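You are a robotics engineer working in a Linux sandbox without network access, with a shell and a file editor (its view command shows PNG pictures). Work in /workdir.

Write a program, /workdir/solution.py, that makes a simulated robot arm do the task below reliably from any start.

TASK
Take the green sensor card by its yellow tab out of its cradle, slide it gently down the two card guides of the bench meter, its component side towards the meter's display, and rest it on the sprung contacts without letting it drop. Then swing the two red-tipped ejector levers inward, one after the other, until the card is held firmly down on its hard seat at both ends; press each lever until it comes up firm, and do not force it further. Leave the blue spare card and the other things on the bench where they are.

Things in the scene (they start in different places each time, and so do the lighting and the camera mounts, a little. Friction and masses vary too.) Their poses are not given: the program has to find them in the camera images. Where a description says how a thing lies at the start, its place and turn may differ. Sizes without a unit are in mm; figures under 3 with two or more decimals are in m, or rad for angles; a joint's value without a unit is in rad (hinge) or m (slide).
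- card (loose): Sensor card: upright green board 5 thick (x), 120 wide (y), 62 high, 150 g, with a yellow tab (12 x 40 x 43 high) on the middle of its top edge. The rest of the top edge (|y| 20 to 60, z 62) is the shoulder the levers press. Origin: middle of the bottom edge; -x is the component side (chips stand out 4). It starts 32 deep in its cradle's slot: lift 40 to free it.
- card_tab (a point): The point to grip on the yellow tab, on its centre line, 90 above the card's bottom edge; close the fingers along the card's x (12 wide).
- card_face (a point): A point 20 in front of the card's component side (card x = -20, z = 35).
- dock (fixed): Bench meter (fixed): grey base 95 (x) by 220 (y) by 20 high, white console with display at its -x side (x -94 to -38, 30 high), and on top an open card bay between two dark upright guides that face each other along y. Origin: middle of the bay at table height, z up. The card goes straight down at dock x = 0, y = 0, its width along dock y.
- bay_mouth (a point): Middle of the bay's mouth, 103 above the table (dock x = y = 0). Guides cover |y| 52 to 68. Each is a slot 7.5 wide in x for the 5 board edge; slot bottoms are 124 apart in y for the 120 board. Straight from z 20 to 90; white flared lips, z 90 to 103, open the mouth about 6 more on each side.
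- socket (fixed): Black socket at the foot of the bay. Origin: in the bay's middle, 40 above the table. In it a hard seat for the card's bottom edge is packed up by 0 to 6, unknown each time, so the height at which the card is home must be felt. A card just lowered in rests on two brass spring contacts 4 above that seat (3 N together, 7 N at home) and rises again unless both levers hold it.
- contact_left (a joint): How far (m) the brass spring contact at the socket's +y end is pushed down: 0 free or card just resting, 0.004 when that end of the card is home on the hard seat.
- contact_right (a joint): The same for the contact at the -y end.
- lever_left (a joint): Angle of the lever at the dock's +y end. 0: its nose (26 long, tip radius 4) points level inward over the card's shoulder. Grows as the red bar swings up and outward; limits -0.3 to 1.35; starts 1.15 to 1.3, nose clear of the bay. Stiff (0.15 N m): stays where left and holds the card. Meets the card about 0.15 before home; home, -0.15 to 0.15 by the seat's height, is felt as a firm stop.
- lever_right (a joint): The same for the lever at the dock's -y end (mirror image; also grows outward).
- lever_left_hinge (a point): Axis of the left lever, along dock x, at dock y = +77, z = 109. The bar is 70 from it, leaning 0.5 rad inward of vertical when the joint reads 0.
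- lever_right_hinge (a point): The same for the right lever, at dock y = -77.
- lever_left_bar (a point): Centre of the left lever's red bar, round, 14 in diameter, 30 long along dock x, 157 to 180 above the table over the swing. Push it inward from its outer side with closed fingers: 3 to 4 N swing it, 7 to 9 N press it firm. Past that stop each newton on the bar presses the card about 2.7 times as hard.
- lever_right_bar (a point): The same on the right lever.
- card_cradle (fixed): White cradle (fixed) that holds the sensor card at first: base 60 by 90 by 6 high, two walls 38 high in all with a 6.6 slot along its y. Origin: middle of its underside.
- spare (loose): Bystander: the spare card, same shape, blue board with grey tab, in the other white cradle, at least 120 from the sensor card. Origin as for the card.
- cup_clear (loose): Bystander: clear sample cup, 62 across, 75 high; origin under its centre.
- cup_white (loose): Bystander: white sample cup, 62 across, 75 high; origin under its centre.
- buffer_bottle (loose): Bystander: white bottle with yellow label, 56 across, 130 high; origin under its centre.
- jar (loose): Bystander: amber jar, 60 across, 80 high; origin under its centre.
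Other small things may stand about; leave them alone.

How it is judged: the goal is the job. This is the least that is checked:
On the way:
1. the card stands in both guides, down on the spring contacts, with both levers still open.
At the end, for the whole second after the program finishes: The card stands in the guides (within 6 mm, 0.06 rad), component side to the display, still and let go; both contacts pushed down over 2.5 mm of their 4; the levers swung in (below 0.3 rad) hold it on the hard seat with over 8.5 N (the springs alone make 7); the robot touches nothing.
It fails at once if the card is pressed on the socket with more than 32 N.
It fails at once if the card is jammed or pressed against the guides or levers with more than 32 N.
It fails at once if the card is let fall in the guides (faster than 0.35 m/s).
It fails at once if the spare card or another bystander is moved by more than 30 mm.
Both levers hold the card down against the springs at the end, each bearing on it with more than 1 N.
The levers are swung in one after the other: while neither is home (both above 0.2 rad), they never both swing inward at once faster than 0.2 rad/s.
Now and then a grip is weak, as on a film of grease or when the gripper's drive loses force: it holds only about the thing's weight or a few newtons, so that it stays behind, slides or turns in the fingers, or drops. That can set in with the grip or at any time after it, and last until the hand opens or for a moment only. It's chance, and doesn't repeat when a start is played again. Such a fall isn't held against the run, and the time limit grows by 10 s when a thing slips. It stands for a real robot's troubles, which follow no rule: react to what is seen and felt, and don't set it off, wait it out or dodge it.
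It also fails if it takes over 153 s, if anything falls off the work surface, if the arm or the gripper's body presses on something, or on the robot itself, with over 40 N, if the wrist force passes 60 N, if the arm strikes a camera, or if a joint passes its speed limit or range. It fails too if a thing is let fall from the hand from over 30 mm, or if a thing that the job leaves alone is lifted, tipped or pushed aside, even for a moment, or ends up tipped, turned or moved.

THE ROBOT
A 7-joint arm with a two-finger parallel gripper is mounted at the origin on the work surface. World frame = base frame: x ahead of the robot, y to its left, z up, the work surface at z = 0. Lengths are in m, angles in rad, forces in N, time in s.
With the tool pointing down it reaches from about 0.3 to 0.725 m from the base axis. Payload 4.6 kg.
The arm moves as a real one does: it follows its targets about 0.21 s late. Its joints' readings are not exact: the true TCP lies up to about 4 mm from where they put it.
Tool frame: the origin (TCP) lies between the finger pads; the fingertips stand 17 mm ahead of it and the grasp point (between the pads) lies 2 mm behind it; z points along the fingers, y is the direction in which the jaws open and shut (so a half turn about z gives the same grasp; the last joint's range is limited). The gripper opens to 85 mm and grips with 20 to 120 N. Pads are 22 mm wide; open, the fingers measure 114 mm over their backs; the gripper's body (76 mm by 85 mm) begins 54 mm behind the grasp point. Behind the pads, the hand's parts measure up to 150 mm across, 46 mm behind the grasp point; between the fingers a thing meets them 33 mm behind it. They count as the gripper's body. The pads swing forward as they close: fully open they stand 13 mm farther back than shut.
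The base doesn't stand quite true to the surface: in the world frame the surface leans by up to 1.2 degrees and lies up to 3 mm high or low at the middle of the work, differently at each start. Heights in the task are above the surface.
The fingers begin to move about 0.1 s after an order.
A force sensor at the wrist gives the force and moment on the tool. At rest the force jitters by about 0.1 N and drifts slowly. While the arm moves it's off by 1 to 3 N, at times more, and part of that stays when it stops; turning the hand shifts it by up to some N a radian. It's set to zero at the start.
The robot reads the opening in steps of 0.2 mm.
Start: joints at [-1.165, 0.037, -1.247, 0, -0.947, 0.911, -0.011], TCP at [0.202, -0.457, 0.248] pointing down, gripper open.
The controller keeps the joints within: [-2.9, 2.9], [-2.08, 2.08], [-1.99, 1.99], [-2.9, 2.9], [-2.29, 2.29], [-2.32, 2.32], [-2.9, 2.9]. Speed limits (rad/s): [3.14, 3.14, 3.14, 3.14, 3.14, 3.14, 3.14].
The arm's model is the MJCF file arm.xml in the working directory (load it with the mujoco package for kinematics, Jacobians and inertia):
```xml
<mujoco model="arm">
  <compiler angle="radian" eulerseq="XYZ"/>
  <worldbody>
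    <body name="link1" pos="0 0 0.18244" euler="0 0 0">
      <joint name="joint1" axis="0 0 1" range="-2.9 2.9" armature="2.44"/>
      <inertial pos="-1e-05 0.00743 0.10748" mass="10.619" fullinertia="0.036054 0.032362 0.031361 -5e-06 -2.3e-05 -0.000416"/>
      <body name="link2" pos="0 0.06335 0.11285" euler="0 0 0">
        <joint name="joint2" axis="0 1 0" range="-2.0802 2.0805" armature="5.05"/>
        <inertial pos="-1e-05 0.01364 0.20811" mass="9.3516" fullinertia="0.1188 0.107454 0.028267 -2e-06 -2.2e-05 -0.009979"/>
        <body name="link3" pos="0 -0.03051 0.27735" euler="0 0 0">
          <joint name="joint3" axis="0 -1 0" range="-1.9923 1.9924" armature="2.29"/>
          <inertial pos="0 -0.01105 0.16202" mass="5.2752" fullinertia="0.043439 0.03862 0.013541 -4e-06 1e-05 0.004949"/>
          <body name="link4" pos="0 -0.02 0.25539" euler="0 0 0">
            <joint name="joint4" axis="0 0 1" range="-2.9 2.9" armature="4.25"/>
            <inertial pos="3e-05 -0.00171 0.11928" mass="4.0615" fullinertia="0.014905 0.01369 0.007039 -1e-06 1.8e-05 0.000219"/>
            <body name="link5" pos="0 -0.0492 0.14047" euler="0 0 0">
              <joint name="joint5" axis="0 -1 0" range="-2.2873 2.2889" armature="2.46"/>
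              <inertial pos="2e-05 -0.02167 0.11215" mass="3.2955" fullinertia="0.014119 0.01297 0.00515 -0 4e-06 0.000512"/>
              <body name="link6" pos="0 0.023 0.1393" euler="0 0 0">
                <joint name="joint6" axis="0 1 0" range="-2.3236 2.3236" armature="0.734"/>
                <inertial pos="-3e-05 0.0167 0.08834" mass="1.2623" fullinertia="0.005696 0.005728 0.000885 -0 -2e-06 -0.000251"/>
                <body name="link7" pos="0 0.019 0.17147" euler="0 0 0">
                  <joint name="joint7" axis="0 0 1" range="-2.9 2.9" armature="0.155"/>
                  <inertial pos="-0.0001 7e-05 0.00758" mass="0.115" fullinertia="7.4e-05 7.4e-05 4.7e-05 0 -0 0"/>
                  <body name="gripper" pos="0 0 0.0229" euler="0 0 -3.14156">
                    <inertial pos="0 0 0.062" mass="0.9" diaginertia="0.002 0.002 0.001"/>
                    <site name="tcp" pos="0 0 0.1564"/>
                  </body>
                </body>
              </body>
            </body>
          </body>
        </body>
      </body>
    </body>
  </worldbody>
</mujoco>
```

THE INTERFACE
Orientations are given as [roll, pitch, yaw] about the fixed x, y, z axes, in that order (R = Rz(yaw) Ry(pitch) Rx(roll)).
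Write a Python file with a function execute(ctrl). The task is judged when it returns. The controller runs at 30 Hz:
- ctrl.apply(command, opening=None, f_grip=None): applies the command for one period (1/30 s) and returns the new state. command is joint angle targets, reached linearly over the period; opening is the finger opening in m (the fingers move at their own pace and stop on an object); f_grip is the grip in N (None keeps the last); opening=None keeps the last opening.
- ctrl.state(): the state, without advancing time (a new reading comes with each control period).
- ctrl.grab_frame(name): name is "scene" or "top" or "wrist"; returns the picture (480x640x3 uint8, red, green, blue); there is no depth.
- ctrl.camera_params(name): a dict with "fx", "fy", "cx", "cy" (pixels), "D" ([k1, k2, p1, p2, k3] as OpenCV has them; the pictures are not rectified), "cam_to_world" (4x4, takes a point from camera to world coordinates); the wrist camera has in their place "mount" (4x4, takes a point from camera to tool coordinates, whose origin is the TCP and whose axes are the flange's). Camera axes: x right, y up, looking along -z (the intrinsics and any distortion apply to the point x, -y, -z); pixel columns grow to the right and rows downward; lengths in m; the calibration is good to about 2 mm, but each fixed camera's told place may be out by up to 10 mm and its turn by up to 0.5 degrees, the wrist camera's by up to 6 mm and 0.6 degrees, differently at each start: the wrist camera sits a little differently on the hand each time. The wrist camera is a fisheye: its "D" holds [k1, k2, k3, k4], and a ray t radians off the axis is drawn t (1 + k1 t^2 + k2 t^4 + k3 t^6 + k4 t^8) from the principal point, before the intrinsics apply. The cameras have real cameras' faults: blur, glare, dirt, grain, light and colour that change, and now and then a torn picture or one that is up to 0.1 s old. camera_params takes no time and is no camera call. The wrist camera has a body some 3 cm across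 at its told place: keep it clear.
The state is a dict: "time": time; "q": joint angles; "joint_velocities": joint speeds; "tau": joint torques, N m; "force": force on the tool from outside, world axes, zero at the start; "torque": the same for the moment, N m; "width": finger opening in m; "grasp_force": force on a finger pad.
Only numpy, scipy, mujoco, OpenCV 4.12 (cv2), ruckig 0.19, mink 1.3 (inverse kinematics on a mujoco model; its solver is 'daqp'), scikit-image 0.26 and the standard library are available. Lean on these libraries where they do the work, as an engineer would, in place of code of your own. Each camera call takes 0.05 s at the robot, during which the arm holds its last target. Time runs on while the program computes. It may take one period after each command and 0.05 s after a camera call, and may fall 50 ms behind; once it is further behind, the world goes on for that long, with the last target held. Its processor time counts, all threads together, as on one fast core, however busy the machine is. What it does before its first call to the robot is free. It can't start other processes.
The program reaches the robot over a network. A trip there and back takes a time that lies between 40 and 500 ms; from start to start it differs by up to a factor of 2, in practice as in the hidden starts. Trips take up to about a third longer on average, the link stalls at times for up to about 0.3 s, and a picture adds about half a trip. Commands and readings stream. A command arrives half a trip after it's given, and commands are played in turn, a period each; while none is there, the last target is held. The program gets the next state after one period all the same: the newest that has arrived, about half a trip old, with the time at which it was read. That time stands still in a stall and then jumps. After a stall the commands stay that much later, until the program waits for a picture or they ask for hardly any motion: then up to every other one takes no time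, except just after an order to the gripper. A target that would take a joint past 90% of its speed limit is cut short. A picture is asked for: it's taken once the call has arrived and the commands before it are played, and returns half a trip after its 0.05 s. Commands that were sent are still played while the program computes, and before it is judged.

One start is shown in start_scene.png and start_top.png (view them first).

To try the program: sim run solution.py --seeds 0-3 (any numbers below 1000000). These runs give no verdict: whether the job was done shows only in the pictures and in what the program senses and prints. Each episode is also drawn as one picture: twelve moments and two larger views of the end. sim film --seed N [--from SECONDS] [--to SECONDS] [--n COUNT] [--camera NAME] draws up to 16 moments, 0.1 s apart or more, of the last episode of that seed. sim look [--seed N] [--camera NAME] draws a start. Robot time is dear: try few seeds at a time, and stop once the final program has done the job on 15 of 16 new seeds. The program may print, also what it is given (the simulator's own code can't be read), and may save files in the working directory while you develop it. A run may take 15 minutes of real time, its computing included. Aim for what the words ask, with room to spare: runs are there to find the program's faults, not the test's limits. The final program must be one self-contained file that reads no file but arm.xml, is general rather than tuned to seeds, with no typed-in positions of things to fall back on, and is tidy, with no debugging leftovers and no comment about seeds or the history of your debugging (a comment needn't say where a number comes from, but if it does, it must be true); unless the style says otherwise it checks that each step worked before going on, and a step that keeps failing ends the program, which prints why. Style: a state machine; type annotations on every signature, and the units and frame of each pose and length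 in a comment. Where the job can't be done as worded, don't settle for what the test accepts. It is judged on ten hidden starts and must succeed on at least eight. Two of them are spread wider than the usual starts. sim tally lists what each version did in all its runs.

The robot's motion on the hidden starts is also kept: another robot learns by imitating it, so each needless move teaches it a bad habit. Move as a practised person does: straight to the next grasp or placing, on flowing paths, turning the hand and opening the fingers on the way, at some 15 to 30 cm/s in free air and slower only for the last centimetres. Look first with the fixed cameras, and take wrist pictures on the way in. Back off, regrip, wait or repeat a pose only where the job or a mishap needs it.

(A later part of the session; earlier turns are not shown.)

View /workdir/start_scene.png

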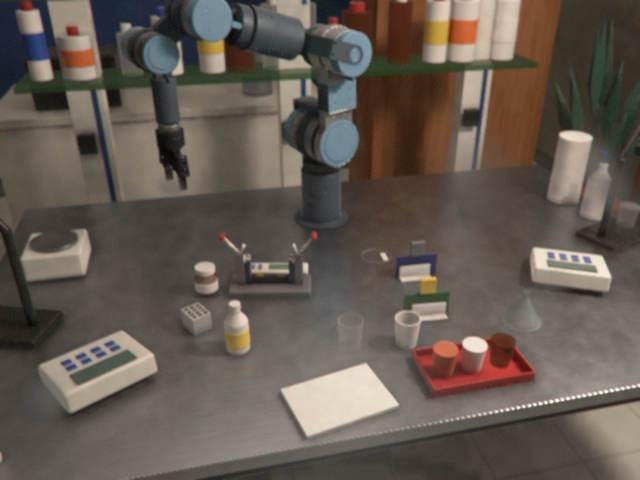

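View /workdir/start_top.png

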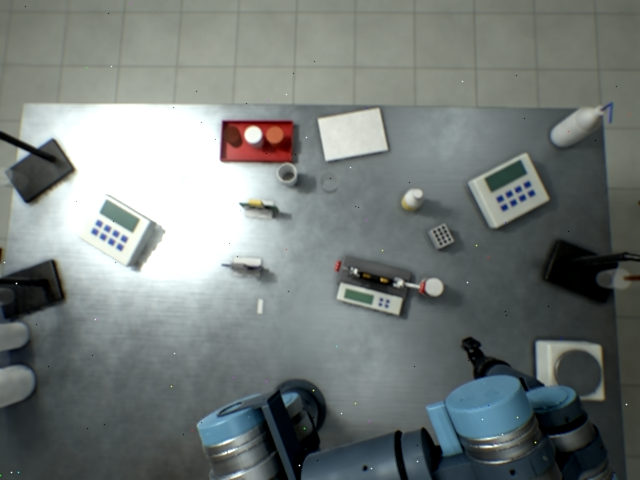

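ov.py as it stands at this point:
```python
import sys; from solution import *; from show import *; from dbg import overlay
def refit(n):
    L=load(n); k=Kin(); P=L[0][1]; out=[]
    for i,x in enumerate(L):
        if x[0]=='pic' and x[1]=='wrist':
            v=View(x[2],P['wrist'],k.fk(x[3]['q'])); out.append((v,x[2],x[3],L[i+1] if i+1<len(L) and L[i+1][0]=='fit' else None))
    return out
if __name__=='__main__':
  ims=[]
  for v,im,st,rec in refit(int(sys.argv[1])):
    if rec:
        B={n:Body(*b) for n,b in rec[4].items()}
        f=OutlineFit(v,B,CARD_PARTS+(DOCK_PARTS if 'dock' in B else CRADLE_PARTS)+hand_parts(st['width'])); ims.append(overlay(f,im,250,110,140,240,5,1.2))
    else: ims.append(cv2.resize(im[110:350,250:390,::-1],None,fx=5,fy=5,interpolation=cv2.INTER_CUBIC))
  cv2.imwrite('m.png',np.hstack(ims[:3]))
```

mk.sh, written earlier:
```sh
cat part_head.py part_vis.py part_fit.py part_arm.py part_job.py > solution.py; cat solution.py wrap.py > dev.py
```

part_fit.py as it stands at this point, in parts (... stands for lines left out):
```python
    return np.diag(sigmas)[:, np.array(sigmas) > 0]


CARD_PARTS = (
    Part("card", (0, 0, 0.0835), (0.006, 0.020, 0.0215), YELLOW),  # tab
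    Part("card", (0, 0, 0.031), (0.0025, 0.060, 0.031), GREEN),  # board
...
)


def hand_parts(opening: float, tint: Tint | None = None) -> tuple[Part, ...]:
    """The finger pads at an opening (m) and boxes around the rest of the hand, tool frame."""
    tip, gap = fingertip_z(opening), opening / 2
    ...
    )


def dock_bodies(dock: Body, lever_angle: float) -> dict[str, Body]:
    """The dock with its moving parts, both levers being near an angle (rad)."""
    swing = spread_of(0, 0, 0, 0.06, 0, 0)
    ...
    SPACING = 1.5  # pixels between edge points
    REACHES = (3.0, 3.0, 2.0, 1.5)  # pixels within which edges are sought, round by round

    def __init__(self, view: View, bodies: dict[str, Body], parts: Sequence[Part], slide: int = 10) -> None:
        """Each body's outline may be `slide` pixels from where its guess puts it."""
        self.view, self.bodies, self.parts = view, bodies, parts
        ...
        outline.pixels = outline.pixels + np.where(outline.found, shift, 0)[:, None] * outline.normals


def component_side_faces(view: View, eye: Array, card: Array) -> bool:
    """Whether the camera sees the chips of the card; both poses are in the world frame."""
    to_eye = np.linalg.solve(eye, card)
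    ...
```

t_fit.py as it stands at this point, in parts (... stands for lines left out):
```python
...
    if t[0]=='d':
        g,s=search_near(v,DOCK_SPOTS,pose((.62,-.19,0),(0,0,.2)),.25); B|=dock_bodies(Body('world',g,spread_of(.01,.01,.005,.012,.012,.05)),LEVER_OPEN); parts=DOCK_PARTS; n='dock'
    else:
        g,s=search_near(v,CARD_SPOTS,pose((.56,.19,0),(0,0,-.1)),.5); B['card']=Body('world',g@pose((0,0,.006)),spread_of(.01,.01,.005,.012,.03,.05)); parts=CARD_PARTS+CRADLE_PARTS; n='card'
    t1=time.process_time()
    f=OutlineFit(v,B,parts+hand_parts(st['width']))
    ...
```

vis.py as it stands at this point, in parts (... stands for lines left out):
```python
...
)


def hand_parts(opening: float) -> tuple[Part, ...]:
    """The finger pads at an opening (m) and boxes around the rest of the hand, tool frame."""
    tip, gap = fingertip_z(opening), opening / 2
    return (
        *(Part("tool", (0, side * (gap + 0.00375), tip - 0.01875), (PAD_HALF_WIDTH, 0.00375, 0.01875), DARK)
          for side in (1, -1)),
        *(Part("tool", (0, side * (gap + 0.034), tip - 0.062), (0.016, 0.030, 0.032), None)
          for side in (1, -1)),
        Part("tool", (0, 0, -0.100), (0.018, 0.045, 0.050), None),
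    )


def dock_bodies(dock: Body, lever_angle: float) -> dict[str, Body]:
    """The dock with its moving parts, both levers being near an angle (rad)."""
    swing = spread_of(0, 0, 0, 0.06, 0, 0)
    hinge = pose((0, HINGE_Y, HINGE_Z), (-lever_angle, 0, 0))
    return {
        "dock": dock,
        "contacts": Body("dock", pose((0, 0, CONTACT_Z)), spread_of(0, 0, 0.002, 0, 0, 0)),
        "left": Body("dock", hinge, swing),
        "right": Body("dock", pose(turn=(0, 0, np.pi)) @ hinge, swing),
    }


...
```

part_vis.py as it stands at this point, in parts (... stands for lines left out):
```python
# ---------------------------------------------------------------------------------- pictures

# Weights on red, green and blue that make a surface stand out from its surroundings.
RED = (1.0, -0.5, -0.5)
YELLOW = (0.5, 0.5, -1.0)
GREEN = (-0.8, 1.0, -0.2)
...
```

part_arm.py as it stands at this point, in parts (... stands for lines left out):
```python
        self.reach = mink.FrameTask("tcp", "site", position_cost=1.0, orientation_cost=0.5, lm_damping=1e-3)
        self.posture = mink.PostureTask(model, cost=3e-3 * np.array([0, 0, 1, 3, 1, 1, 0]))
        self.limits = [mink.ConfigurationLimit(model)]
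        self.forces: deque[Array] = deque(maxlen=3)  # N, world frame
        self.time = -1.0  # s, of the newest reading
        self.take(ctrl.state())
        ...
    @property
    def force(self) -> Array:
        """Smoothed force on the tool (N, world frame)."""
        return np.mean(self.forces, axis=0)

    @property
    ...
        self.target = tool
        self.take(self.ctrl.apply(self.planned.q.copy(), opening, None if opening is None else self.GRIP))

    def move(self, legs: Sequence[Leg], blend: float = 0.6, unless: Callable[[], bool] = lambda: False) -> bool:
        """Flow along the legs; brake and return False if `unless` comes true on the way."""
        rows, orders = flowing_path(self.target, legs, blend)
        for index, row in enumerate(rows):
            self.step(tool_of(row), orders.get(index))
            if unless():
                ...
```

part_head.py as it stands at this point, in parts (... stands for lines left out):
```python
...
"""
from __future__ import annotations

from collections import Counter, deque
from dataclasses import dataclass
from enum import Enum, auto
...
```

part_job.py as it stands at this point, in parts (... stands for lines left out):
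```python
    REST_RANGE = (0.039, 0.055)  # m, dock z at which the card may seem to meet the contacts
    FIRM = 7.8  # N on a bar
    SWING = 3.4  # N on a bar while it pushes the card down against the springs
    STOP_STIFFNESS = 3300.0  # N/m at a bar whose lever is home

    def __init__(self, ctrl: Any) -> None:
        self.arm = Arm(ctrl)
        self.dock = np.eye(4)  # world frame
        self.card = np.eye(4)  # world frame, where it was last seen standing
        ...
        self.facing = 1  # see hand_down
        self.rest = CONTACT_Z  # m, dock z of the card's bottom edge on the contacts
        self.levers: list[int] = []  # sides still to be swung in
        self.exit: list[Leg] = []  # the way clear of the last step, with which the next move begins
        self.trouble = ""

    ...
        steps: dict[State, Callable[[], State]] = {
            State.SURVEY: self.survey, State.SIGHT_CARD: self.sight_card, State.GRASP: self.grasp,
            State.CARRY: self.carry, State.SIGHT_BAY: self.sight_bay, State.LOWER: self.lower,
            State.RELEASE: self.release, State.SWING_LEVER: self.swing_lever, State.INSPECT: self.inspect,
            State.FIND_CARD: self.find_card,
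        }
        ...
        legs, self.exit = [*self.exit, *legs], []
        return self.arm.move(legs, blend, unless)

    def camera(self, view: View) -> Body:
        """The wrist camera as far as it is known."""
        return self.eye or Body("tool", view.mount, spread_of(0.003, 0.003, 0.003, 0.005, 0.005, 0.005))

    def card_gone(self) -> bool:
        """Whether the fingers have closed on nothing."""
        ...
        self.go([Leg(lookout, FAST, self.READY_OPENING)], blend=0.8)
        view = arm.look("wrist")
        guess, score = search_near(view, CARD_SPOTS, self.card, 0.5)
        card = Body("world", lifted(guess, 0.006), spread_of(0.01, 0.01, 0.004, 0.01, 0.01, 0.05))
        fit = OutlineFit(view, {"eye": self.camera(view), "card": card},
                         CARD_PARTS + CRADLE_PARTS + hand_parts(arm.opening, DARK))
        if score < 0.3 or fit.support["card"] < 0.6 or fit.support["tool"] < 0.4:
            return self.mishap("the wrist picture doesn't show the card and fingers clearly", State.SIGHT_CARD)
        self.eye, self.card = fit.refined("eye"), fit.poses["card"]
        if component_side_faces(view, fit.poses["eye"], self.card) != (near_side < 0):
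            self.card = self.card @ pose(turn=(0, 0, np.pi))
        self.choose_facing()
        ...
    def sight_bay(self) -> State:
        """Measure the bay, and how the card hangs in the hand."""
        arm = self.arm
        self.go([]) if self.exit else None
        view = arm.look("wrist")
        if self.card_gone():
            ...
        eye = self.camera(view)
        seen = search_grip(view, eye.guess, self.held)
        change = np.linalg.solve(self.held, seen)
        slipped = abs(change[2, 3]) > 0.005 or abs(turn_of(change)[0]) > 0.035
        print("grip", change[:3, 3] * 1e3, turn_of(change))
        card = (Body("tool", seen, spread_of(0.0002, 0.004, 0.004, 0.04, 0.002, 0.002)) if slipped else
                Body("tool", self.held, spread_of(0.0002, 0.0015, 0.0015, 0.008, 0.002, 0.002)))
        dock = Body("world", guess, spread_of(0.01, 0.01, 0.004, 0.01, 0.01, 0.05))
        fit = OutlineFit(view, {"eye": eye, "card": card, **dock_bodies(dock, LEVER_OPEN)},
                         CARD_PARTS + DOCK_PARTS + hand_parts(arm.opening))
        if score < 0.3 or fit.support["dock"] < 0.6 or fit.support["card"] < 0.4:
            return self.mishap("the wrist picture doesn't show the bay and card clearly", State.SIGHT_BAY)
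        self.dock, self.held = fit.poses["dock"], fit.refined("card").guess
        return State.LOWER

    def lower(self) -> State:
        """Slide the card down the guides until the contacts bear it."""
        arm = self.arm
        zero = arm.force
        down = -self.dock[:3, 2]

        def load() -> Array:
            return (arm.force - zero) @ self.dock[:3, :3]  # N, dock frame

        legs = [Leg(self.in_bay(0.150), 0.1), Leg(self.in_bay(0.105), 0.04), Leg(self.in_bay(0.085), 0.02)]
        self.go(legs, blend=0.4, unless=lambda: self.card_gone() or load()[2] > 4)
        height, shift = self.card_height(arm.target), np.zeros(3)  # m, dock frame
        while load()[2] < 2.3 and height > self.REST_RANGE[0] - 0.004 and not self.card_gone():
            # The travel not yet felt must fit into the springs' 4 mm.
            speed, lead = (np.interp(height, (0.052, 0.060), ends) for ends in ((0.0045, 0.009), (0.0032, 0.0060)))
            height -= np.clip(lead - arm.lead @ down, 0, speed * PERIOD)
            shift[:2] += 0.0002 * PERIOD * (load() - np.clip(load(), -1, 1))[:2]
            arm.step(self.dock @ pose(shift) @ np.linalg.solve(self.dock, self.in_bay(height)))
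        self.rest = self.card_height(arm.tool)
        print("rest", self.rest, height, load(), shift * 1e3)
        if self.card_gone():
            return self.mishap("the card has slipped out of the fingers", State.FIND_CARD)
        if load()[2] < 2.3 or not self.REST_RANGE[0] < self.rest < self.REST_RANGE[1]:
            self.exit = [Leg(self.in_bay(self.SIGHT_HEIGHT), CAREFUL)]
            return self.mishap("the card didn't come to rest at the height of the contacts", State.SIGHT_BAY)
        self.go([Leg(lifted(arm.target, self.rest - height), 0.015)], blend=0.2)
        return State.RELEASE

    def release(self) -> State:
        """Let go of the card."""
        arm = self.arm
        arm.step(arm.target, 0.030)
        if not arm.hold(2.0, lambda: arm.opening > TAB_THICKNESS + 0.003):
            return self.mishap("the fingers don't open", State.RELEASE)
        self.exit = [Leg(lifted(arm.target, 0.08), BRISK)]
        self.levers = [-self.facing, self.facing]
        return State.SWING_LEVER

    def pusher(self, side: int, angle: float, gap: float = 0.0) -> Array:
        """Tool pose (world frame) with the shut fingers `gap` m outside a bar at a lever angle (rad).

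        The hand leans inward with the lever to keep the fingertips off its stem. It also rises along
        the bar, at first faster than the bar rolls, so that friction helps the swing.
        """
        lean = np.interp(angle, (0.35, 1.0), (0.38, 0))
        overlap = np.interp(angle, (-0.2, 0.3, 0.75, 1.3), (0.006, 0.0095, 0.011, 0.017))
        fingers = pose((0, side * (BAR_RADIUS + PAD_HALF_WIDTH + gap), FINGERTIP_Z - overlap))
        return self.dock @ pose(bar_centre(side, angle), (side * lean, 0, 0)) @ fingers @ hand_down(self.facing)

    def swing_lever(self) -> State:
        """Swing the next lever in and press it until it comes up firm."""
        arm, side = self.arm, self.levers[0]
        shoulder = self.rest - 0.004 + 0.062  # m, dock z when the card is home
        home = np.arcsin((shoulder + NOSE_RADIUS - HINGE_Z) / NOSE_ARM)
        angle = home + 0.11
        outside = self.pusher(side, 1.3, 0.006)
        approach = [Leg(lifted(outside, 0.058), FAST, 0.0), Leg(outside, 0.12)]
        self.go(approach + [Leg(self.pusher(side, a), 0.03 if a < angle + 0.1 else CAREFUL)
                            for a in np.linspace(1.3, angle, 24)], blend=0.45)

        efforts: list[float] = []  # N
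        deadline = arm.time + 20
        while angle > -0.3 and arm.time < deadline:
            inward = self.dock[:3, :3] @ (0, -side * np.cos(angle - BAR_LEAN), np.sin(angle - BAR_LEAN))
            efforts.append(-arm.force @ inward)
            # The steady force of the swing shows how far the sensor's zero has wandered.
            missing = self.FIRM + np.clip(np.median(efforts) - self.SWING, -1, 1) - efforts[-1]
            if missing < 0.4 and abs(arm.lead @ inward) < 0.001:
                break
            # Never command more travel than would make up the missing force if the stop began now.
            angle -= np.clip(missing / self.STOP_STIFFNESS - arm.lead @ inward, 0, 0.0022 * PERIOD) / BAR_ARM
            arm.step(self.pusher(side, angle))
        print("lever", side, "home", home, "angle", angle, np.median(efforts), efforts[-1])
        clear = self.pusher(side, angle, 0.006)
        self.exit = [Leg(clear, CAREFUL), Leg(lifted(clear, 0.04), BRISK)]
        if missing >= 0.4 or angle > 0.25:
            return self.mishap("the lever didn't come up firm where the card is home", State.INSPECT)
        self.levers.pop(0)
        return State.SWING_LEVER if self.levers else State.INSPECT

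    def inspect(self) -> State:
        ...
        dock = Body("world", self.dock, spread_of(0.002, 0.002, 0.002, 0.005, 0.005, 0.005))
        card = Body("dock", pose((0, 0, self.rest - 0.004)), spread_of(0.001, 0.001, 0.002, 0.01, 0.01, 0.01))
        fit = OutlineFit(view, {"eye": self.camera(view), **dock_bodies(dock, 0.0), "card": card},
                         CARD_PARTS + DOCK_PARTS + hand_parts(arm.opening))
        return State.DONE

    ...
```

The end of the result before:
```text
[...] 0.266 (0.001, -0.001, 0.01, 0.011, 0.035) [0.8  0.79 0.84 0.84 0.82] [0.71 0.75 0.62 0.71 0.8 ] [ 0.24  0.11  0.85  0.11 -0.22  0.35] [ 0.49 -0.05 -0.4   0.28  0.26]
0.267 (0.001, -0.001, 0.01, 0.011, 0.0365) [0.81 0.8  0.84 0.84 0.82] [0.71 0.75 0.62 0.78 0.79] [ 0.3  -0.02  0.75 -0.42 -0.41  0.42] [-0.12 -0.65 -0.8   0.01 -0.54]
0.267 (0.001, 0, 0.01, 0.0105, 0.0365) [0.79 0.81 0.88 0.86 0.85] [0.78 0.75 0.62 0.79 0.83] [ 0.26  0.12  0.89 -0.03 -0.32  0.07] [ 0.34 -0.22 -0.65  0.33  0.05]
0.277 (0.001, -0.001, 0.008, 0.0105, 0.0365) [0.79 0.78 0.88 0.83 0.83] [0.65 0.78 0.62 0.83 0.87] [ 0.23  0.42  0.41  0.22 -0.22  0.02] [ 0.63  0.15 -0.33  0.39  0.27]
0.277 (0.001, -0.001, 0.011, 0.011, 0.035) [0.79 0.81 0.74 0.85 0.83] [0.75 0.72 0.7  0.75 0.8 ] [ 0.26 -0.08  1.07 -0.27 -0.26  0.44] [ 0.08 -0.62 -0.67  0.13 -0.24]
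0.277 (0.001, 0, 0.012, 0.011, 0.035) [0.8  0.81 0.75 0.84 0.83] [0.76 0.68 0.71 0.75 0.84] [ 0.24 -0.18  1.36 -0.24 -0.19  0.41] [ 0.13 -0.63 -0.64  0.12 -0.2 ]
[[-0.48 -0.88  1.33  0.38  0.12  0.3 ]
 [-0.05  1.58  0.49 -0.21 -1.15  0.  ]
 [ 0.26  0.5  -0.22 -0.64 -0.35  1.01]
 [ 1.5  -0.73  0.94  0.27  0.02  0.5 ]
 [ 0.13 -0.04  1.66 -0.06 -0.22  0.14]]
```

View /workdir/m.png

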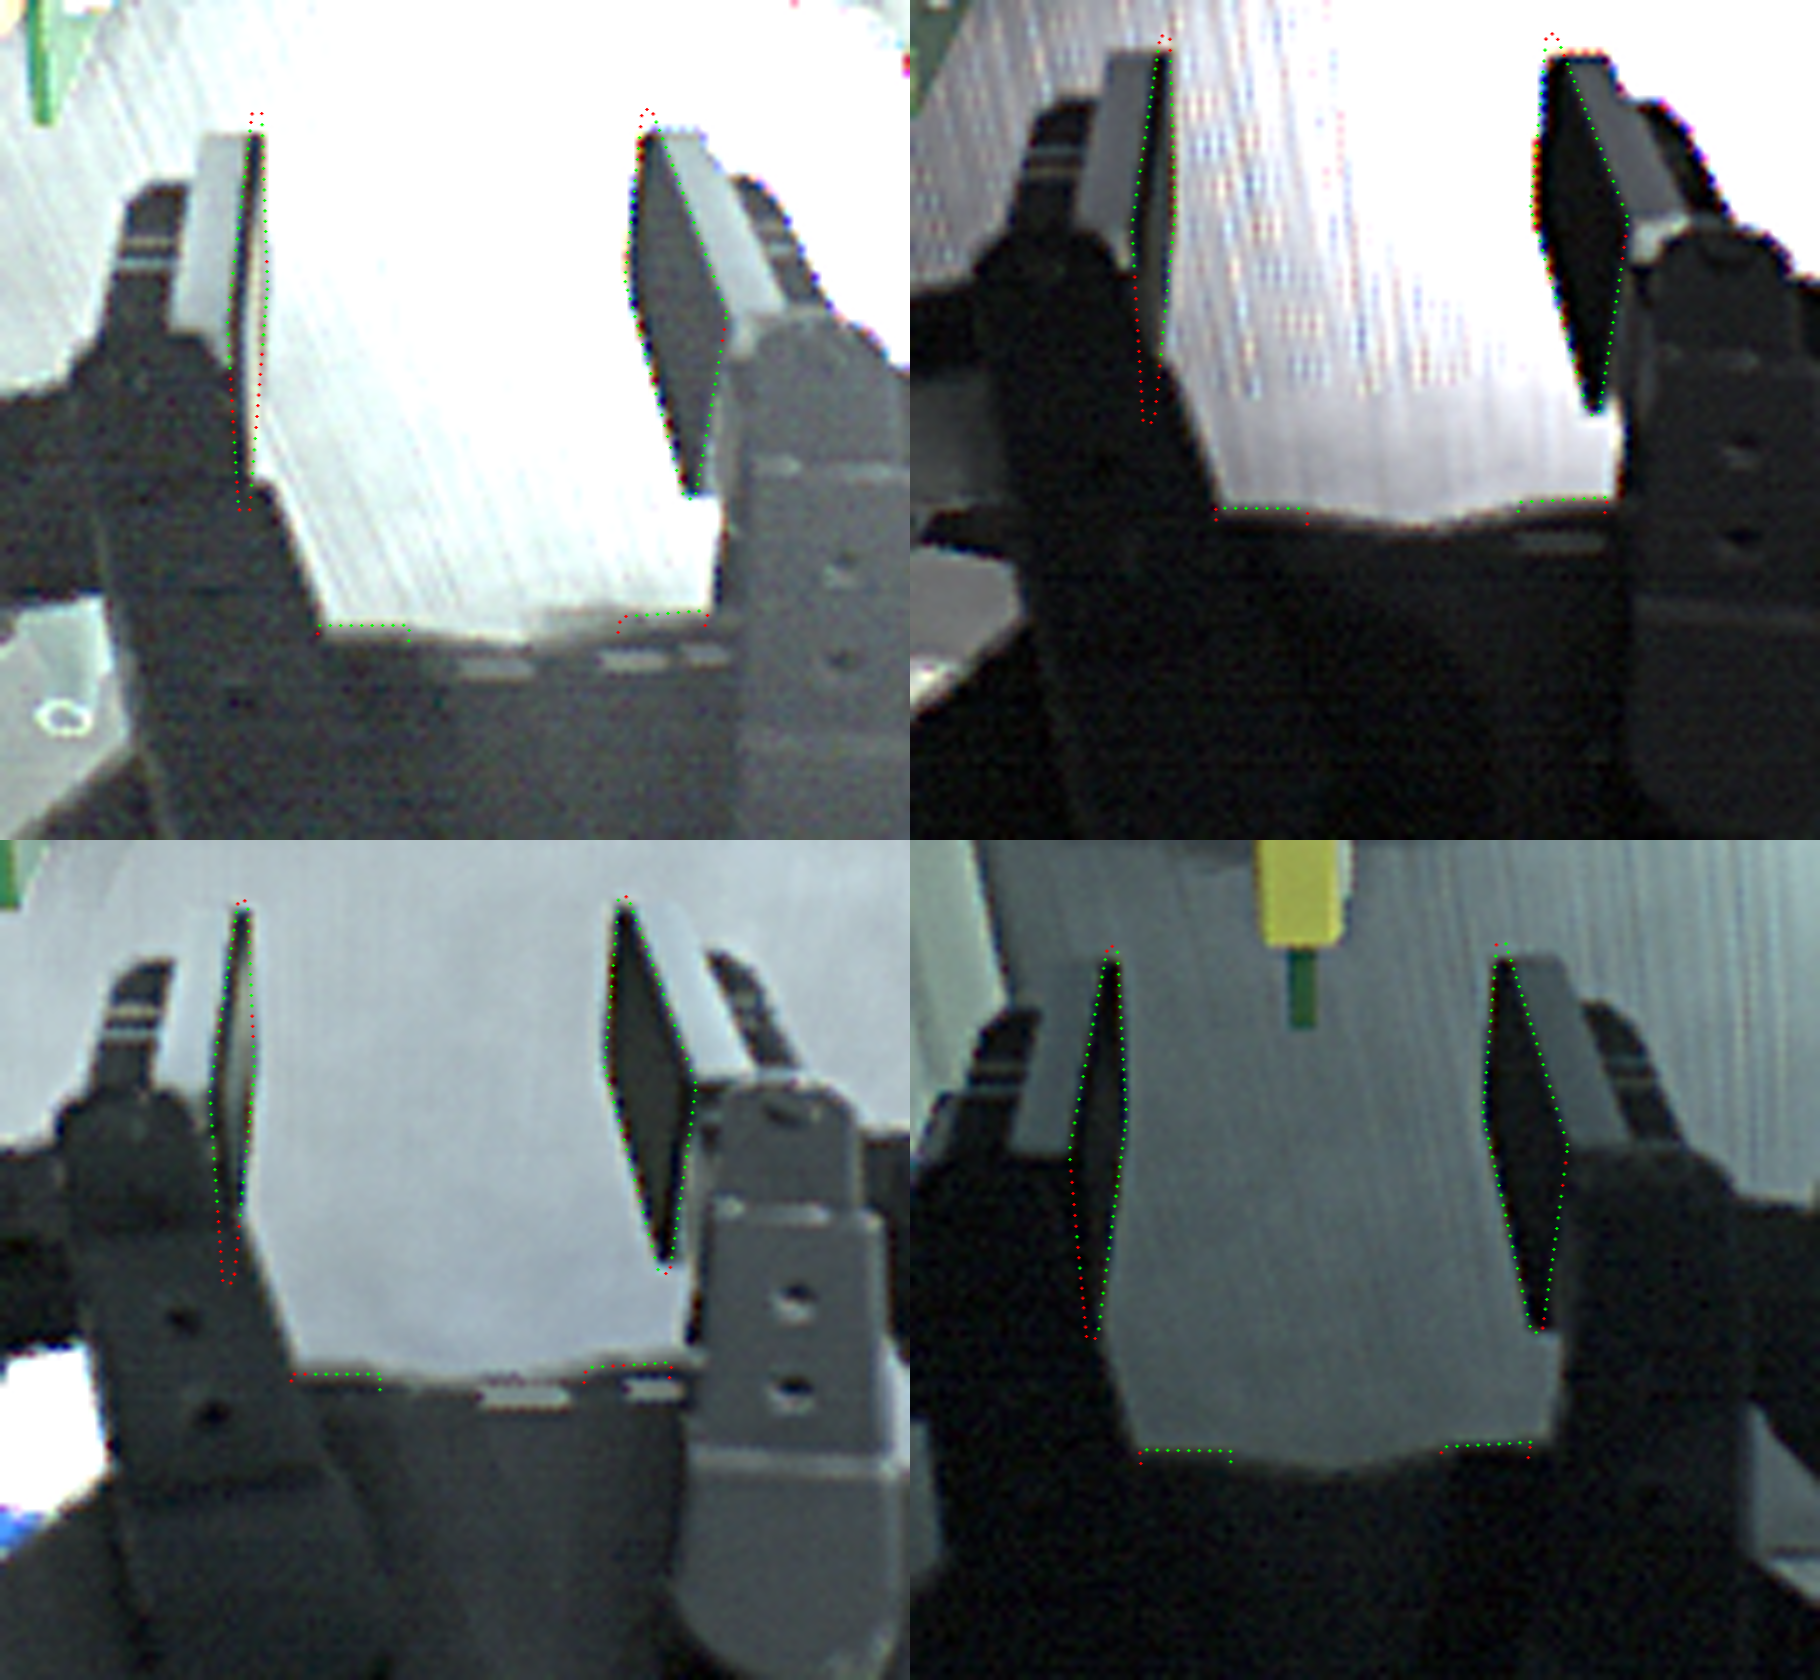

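```bash
cd /workdir; python - <<'E'
import re
s=open('part_fit.py').read()
a=s.index('CARD_PARTS = ('); b=s.index('CRADLE_PARTS')
s=s[:a]+'''TAB = Part("card", (0, 0, 0.0835), (0.0058, 0.0198, 0.0213), YELLOW, bevel=0.001)
CARD_PARTS = (TAB, Part("card", (0, 0, 0.031), (0.0025, 0.060, 0.031), GREEN))
# Seen edge on, the board's faces shine grey and only its shoulder is dependably green.
EDGE_ON_CARD_PARTS = (
    TAB,
    Part("card", (0, 0, 0.0618), (0.0025, 0.060, 0), GREEN),
    Part("card", (-0.001, 0, 0.030), (0.004, 0.060, 0.030), None),
)
'''+s[b:]
a=s.index('def hand_parts'); b=s.index('def dock_bodies')
s=s[:a]+'''def hand_parts(opening: float) -> tuple[Part, ...]:
    """Boxes around the fingers at an opening (m) and around the palm, tool frame."""
    tip, gap = fingertip_z(opening), opening / 2
    return (
        *(Part("tool", (0, side * (gap + 0.005), tip - 0.019), (PAD_HALF_WIDTH - 0.001, 0.003, 0.017), None)
          for side in (1, -1)),
        *(Part("tool", (0, side * (gap + 0.032), tip - 0.063), (0.0195, 0.030, 0.030), None) for side in (1, -1)),
        Part("tool", (0, 0, -0.104), (0.007, 0.045, 0.050), None),
    )


def hand_marks(opening: float) -> tuple[Part, ...]:
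    """The black pads at an opening (m) and the palm's rim, tool frame: they show where the camera sits."""
    tip, gap = fingertip_z(opening), opening / 2
    return (
        *(Part("tool", (0, side * (gap + 0.0005), tip - 0.01925), (PAD_HALF_WIDTH, 0.0005, 0.01825), DARK)
          for side in (1, -1)),
        *(Part("palm", (0.007, side * 0.010, -0.054), (0.001, 0.003, 0), DARK) for side in (1, -1)),
    )


'''+s[b:]
a=s.index('def component_side_faces')
s=s[:a]+'''def chip_contrast(view: View, eye: Array, card: Array) -> float:
    """How patchy the card face that the camera sees is at the chips' height; poses in the world frame."""
    to_eye = np.linalg.solve(eye, card)
    face = 0.0025 * np.sign(np.linalg.inv(to_eye)[0, 3])  # m, card x
    points = np.stack(np.meshgrid(face, np.linspace(-0.050, 0.050, 51), (0.039, 0.042, 0.045)), -1)[:, 0]
    brightness = (view.read(view.rgb, view.project(carry(to_eye, points))) @ LIGHT).mean(axis=1)
    dark, middle, bright = np.percentile(brightness, (10, 50, 90))
    return float((bright - dark) / (middle + 5))


def search_grip(view: View, eye: Array, held: Array) -> Array:
    """The card's pose in the hand, where it may have slid and turned from `held`; all in the tool frame.

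    The camera sees the card edge on, so what tells is where the shoulder and the tab begin and end.
    """
    side, slide, turn = np.mgrid[-0.004:0.0041:0.001, -0.036:0.006:0.001, -0.4:0.4:0.01].reshape(3, 9, -1)
    score = -0.12 * np.sqrt((side / 0.001) ** 2 + (slide / 0.008) ** 2 + (turn / 0.04) ** 2)
    to_eye = np.linalg.solve(eye, held)
    near = np.sign(np.linalg.inv(to_eye)[1, 3])  # the end of the card that is nearer the camera

    def rise(tint: Tint, y: float, z: float) -> Array:
        """Growth of a tint down the picture (grey levels a pixel) at a point of the card (m, card frame)."""
        plane = cv2.GaussianBlur(cv2.transform(view.rgb, np.array([tint])), (0, 0), 1.2)
        y, z = near * y, z - GRIP_HEIGHT
        points = np.stack([0 * turn, y * np.cos(turn) - z * np.sin(turn) + side,
                           y * np.sin(turn) + z * np.cos(turn) + slide + GRIP_HEIGHT], -1)
        return view.read(np.gradient(plane, axis=0), view.project(carry(to_eye, points)))

    score += np.tanh(rise(GREEN, 0.060, 0.062) / 5) + 0.4 * np.tanh(rise(GREEN, 0.060, 0) / 4)
    score += np.tanh(rise(YELLOW, 0.0198, 0.062) / 10) - np.tanh(rise(YELLOW, -0.0195, 0.1045) / 10)
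    score += 0.6 * np.tanh(abs(rise(YELLOW, 0.0195, 0.1045)) / 6)
    best = np.unravel_index(score.argmax(), score.shape)
    pivot = np.array([0, 0, GRIP_HEIGHT])
    return held @ pose(pivot + (0, side[best], slide[best]), (turn[best], 0, 0)) @ pose(-pivot)

'''
s=s.replace('slide: int = 10','slide: int = 12')
open('part_fit.py','w').write(s)
s=open('part_vis.py').read()
s=s.replace('RED = (1.0, -0.5, -0.5)','RED = (1.0, -0.8, -0.2)')
open('part_vis.py','w').write(s)

s=open('part_arm.py').read()
s=s.replace('self.forces: deque[Array] = deque(maxlen=3)  # N, world frame','self.forces: list[Array] = []  # N, world frame, every reading so far')
s=s.replace('np.mean(self.forces, axis=0)','np.mean(self.forces[-3:], axis=0)')
s=s.replace('''    def move(self, legs: Sequence[Leg], blend: float = 0.6, unless: Callable[[], bool] = lambda: False) -> bool:
        """Flow along the legs; brake and return False if `unless` comes true on the way."""
        rows, orders = flowing_path(self.target, legs, blend)
        for index, row in enumerate(rows):''','''    def move(self, legs: Sequence[Leg], blend: float, unless: Callable[[], bool], halt: bool) -> bool:
        """Flow along the legs; brake and return False if `unless` comes true on the way.

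        Without `halt` it returns at speed, just short of the end, for the caller to carry on.
        """
        rows, orders = flowing_path(self.target, legs, blend)
        for index, row in enumerate(rows if halt else rows[:-round(blend / PERIOD)]):''')
open('part_arm.py','w').write(s)
s=open('part_head.py').read().replace('Counter, deque','Counter'); open('part_head.py','w').write(s)

s=open('part_job.py').read()
def rep(name,new):
    global s
    a=s.index(f'    def {name}('); m=re.search(r'\n    def |\n\ndef ',s[a+5:]); s=s[:a]+new.rstrip('\n')+'\n'+s[a+5+m.start():]
rep('go','''    def go(self, legs: Sequence[Leg], blend: float = 0.6, unless: Callable[[], bool] = lambda: False,
           halt: bool = True) -> bool:
        """Leave the last place by its exit and flow on along the legs (see `Arm.move`)."""
        legs, self.exit = [*self.exit, *legs], []
        return not legs or self.arm.move(legs, blend, unless, halt)
''')
rep('camera','''    def camera(self, view: View) -> Body:
        """The wrist camera on the hand, as far as it is known."""
        return self.eye or Body("tool", view.mount, spread_of(0.003, 0.003, 0.002, 0.0035, 0.003, 0.0035))
''')
s=s.replace('''        card = Body("world", lifted(guess, 0.006), spread_of(0.01, 0.01, 0.004, 0.01, 0.01, 0.05))
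        fit = OutlineFit(view, {"eye": self.camera(view), "card": card},
                         CARD_PARTS + CRADLE_PARTS + hand_parts(arm.opening, DARK))''','''        bodies = {"eye": self.camera(view), "palm": Body("tool", np.eye(4), spread_of(0, 0, 0, 0, 0, 0)),
                  "card": Body("world", lifted(guess, 0.006), spread_of(0.01, 0.01, 0.006, 0.01, 0.01, 0.05))}
        fit = OutlineFit(view, bodies, CARD_PARTS + CRADLE_PARTS + hand_parts(arm.opening) + hand_marks(arm.opening))''')
s=s.replace('''        if component_side_faces(view, fit.poses["eye"], self.card) != (near_side < 0):''','''        print("chips", chip_contrast(view, fit.poses["eye"], self.card))
        if (chip_contrast(view, fit.poses["eye"], self.card) > 0.6) != (near_side < 0):''')
s=s.replace("self.go([]) if self.exit else None","self.go([])")
s=s.replace('''spread_of(0.01, 0.01, 0.004, 0.01, 0.01, 0.05))
        fit = OutlineFit(view, {"eye": eye, "card": card, **dock_bodies(dock, LEVER_OPEN)},
                         CARD_PARTS +''','''spread_of(0.01, 0.01, 0.006, 0.01, 0.01, 0.05))
        fit = OutlineFit(view, {"eye": eye, "card": card, **dock_bodies(dock, LEVER_OPEN)},
                         EDGE_ON_CARD_PARTS +''')
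s=s.replace("abs(turn_of(change)[0]) > 0.035","abs(turn_of(change)[0]) > 0.045").replace("0.0015, 0.0015, 0.008, 0.002, 0.002","0.001, 0.0015, 0.005, 0.001, 0.002")
rep('lower','''    def lower(self) -> State:
        """Slide the card down the guides, yielding sideways, until the contacts bear it."""
        arm, first = self.arm, len(self.arm.forces) - 1

        def load() -> Array:
            """Force on the card (N, dock frame) beyond what was usual on the way down."""
            return (arm.force - np.median(arm.forces[first:], axis=0)) @ self.dock[:3, :3]

        def borne() -> bool:
            """Whether more holds the card up than rubbing on the guides explains."""
            return load()[2] > 2.2 + 0.5 * np.hypot(*load()[:2])

        legs = [Leg(self.in_bay(z), speed) for z, speed in ((0.150, 0.1), (0.108, 0.04), (0.090, 0.02), (0.080, 0.01))]
        self.go(legs, 0.4, lambda: self.card_gone() or load()[2] > 6, halt=False)
        height = self.card_height(arm.target)
        while not (borne() or self.card_gone()) and height > self.REST_RANGE[0] - 0.004:
            # Travel not yet felt must fit into the springs' 4 mm, or little more where they aren't expected.
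            felt = self.card_height(arm.tool)
            allowed = np.clip(felt - (self.REST_RANGE[1] - 0.006), 0.0034, 0.0065)
            height -= np.clip(0.4 * (allowed - (felt - height)), 0, 1.6 * allowed * PERIOD)
            sideways = (load() - np.clip(load(), -0.8, 0.8)) * (1, 1, 0)
            self.dock = self.dock @ pose(self.YIELD * PERIOD * sideways)
            arm.step(self.in_bay(height))
        self.rest = self.card_height(arm.tool) + 0.0005
        print("rest", self.rest, height, load())
        if self.card_gone():
            return self.mishap("the card has slipped out of the fingers", State.FIND_CARD)
        if not (borne() and self.REST_RANGE[0] < self.rest < self.REST_RANGE[1]):
            self.exit = [Leg(lifted(arm.target, self.SIGHT_HEIGHT - height), CAREFUL)]
            return self.mishap("the card didn't come to rest at the height of the contacts", State.SIGHT_BAY)
        self.go([Leg(self.in_bay(self.rest - 0.0005), 0.015)], blend=0.2)
        return State.RELEASE
''')
s=s.replace('''        self.levers = [-self.facing, self.facing]
''','''        self.levers = [-self.facing, self.facing]
        shoulder = np.clip(self.rest, 0.044, 0.050) - 0.004 + 0.062  # m, dock z when the card is home
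        self.feel_from = np.arcsin((shoulder + NOSE_RADIUS - HINGE_Z) / NOSE_ARM) + 0.14
''')
rep('pusher','''    def pusher(self, side: int, angle: float, gap: float = 0.0) -> Array:
        """Tool pose (world frame) with the shut fingers `gap` m outside a bar at a lever angle (rad).

        The hand leans with the lever: outward at first, so that the pads don't jam on the bar, and inward
        at the end, to keep the fingertips off the stem. The fingers rise along the bar as it rolls.
        """
        lean = np.interp(angle, (0.35, 1.3), (0.38, -0.2))
        overlap = np.interp(angle, (-0.2, 0.35, 1.3), (0.0065, 0.010, 0.0145))
        fingers = pose((0, side * (BAR_RADIUS + PAD_HALF_WIDTH + gap), FINGERTIP_Z - overlap))
        return self.dock @ pose(bar_centre(side, angle), (side * lean, 0, 0)) @ fingers @ hand_down(self.facing)
''')
rep('swing_lever','''    def swing_lever(self) -> State:
        """Swing the next lever in and press it until it comes up firm."""
        arm, side, angle = self.arm, self.levers[0], self.feel_from
        outside = self.pusher(side, 1.3, 0.012)
        approach = [Leg(lifted(outside, 0.058), FAST, 0.0), Leg(outside, 0.12)]
        swing = [Leg(self.pusher(side, a), 0.025 if a < angle + 0.1 else CAREFUL) for a in np.linspace(1.3, angle, 24)]
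        self.go(approach + swing, blend=0.45)

        efforts: list[float] = []  # N, square to the lever
        missing = self.FIRM  # N
        while missing > 0.6 and angle > -0.3:
            inward = self.dock[:3, :3] @ (0, -side * np.cos(angle - BAR_LEAN), np.sin(angle - BAR_LEAN))
            if efforts or arm.lead @ inward < 0.006:
                efforts.append(-arm.force @ inward)
                # The steady force of the swing shows how far the sensor's zero has wandered.
                missing = self.FIRM + np.clip(np.median(efforts) - self.SWING, -1, 1) - efforts[-1]
            # Travel not yet felt is kept to what would make up the missing force if the stop began now.
            allowed = min(missing, self.FIRM - self.SWING) / self.STOP_STIFFNESS + self.FIRM / self.ARM_STIFFNESS
            angle -= np.clip(allowed - arm.lead @ inward, 0.0003 * PERIOD, 0.003 * PERIOD) / BAR_ARM
            arm.step(self.pusher(side, angle))
        arm.hold(0.1)
        print("lever", side, "from", self.feel_from, "angle", angle, np.median(efforts), efforts[-1])
        clear = self.pusher(side, angle, 0.006)
        self.exit = [Leg(clear, 0.03), Leg(lifted(clear, 0.04), BRISK)]
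        self.levers.pop(0)
        if missing > 0.6:
            return self.mishap("the lever met no firm stop", State.INSPECT)
        self.feel_from = angle + 0.13
        return State.SWING_LEVER if self.levers else State.INSPECT
''')
s=s.replace('''                         CARD_PARTS + DOCK_PARTS + hand_parts(arm.opening))
        return State.DONE''','''                         EDGE_ON_CARD_PARTS + DOCK_PARTS + hand_parts(arm.opening))
        print("angles", -0.06 * fit.errors[13:15])
        return State.DONE''')
s=s.replace('''    STOP_STIFFNESS = 3300.0  # N/m at a bar whose lever is home
''','''    STOP_STIFFNESS = 3300.0  # N/m at a bar whose lever is home
    ARM_STIFFNESS = 12000.0  # N/m, between the commanded and the measured TCP
    YIELD = 0.0002  # m/s for each N that the guides push the card sideways
''')
s=s.replace('''        self.exit: list''','''        self.feel_from = 0.0  # rad, the lever angle from which the stop is felt for
        self.exit: list''')
open('part_job.py','w').write(s)
E
sh mk.sh; cat > sides.py <<'E'

def _sides(self):
    for side in (-1, 1):
        self.choose_facing()
        self.go([Leg(self.card @ pose((0.07 * side, 0, 0.115)) @ self.tab_grip(), FAST, 0.04)], blend=0.8)
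        view = self.arm.look("wrist")
        guess, score = search_near(view, CARD_SPOTS, self.card, 0.5)
        bodies = {"eye": self.camera(view), "palm": Body("tool", np.eye(4), spread_of(0, 0, 0, 0, 0, 0)),
                  "card": Body("world", lifted(guess, 0.006), spread_of(0.01, 0.01, 0.006, 0.01, 0.01, 0.05))}
        fit = OutlineFit(view, bodies, CARD_PARTS + CRADLE_PARTS + hand_parts(self.arm.opening) + hand_marks(self.arm.opening))
        print(side, score, fit.poses["card"][:3, 3] * 1e3, turn_of(fit.poses["card"]), chip_contrast(view, fit.poses["eye"], fit.poses["card"]))
    return State.DONE
Job.sight_card = _sides
E
cat dev.py sides.py > dev_sides.py; echo 1 > data/batch; sim run dev_sides.py --seeds 5-8
python - <<'E'
from ov import *
np.set_printoptions(precision=3,suppress=True)
for n in (0,1,2,3):
  try:
    R=refit(n); v,im,st,rec=R[0]; print(n,chip_contrast(v,rec[1]['eye'],rec[1]['card']))
    v,im,st,rec=R[1]; B={n:Body(*b) for n,b in rec[4].items()}
    for d in (np.eye(4),pose((0,0,.015)),pose((0,0,.098),(.1,0,0))@pose((0,0,-.09)),pose((0,0,.093),(-.2,0,0))@pose((0,0,-.09))):
        s=search_grip(v,B['eye'].guess,B['card'].guess@d); c=np.linalg.solve(B['card'].guess,s); print('  ',c[:3,3]*1e3,turn_of(c))
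  except Exception as e: print(e)
E
```

```text
seed 5: ran (9.91 s, 0.49 s of it while the program computed)
  peaks (forces smoothed over 0.04 s; joint_speed as a share of its limit): {'wrist_N': 0.56, 'joint_speed': 0.33}
  printed:
    log 195212
      0.0 s  SURVEY
      1.1 s  SIGHT_CARD
       fit {'tool': 0.79, 'palm': 0.78, 'card': 0.94} [-0.2  1.9 -0.1  0.4 -1.  -0.1 -0.2  0.1 -0.   0.5  0.7 -0.2]
    -1 0.7599822878837585 [516.586 253.961   5.83 ] [ 0.006  0.007 -0.123] 1.4390205919219623
       fit {'tool': 0.81, 'palm': 0.79, 'card': 0.72} [-0.2  1.9 -0.1  0.1 -0.8 -0.2  0.1  0.6 -0.9 -0.3  1.1  0.1]
    1 0.6158702969551086 [514.647 255.334   0.329] [-0.003  0.011 -0.107] 0.18672274317840318
    The card is on its seat under both levers.
seed 6: ran (10.19 s, 0.47 s of it while the program computed)
  peaks (forces smoothed over 0.04 s; joint_speed as a share of its limit): {'wrist_N': 0.59, 'joint_speed': 0.28}
  printed:
    log 184583
      0.0 s  SURVEY
      1.4 s  SIGHT_CARD
       fit {'tool': 0.85, 'palm': 0.75, 'card': 0.86} [-0.4 -0.2  2.3  0.2 -0.3  0.4 -0.3 -1.  -0.2  0.6  0.7  0.6]
    -1 0.7081061601638794 [593.679 129.344   5.086] [0.005 0.008 0.2  ] 0.3641752021270913
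       fit {'tool': 0.8, 'palm': 0.75, 'card': 0.66} [-0.4 -0.2  2.4  0.1 -0.1  0.5  0.5 -0.5 -0.6  0.1 -0.   0.3]
    1 0.5815317630767822 [593.404 128.607   2.396] [ 0.001 -0.     0.205] 0.12313650610679705
    The card is on its seat under both levers.
seed 7: ran (11.08 s, 0.44 s of it while the program computed)
  peaks (forces smoothed over 0.04 s; joint_speed as a share of its limit): {'wrist_N': 0.58, 'joint_speed': 0.38}
  printed:
    log 129119
      0.0 s  SURVEY
      1.7 s  SIGHT_CARD
       fit {'tool': 0.86, 'palm': 0.58, 'card': 0.75} [ 0.7  0.1  1.1  0.2 -0.2  0.5 -0.7 -0.4 -0.1 -0.1  0.1 -0.6]
    -1 0.6237725019454956 [421.706 308.475   5.58 ] [-0.001  0.001 -0.201] 0.3873453260236139
       fit {'tool': 0.85, 'palm': 0.67, 'card': 1.0} [ 0.7  0.2  1.1  0.6 -0.   0.5  0.1 -0.5  0.3  0.7 -0.5 -0.2]
    1 0.8096113204956055 [420.478 307.322   7.503] [ 0.007 -0.006 -0.18 ] 0.13850036998628235
    The card is on its seat under both levers.
seed 8: ran (9.35 s, 0.4 s of it while the program computed)
  peaks (forces smoothed over 0.04 s; joint_speed as a share of its limit): {'wrist_N': 1.08, 'joint_speed': 0.29}
  printed:
    log 104585
      0.0 s  SURVEY
      1.0 s  SIGHT_CARD
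       fit {'tool': 0.89, 'palm': 0.76, 'card': 0.95} [ 1.  -0.2  0.9  0.5 -0.9 -0.2 -0.5 -0.8 -0.8  0.5  0.9  0. ]
    -1 0.834278404712677 [602.155 185.521   0.997] [ 0.005  0.008 -0.09 ] 0.7768731466556907
       fit {'tool': 0.88, 'palm': 0.79, 'card': 0.82} [ 1.  -0.3  1.   0.1 -0.8 -0.  -0.  -0.5 -0.9 -0.8  0.8  0.4]
    1 0.7918344140052795 [601.029 183.518   0.578] [-0.008  0.008 -0.071] 0.05227511115513947
    The card is on its seat under both levers.
seed 5 drawn, picture: /workdir/pics/film_12_5.png
seed 6 drawn, picture: /workdir/pics/film_12_6.png
seed 7 drawn, picture: /workdir/pics/film_12_7.png
seed 8 drawn, picture: /workdir/pics/film_12_8.png
4 run
0 1.0096953965165496
   [-0.    -1.9    4.004] [-0.01  0.   -0.  ]
   [-0.    -1.9    4.004] [-0.01  0.   -0.  ]
   [0.    0.309 2.843] [ 0.02 -0.   -0.  ]
   [ -0.    -17.483   6.754] [-0.2 -0.  -0. ]
1 1.2430482070405795
list index out of range
2 1.3708447346658057
   [-0.     2.8    3.018] [ 0.02 -0.   -0.  ]
   [0.    2.8   3.018] [ 0.02 -0.   -0.  ]
   [0.    2.294 4.124] [0.01 0.   0.  ]
   [0.    2.079 3.786] [ 0.01 -0.   -0.  ]
3 0.9066531240867328
   [ 0. -2.  1.] [-0.  0.  0.]
   [ 0. -2.  1.] [-0.  0.  0.]
   [-0.    -1.486  1.735] [ 0.01 -0.   -0.  ]
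   [-0.    -2.357  1.437] [-0. -0.  0.]
```

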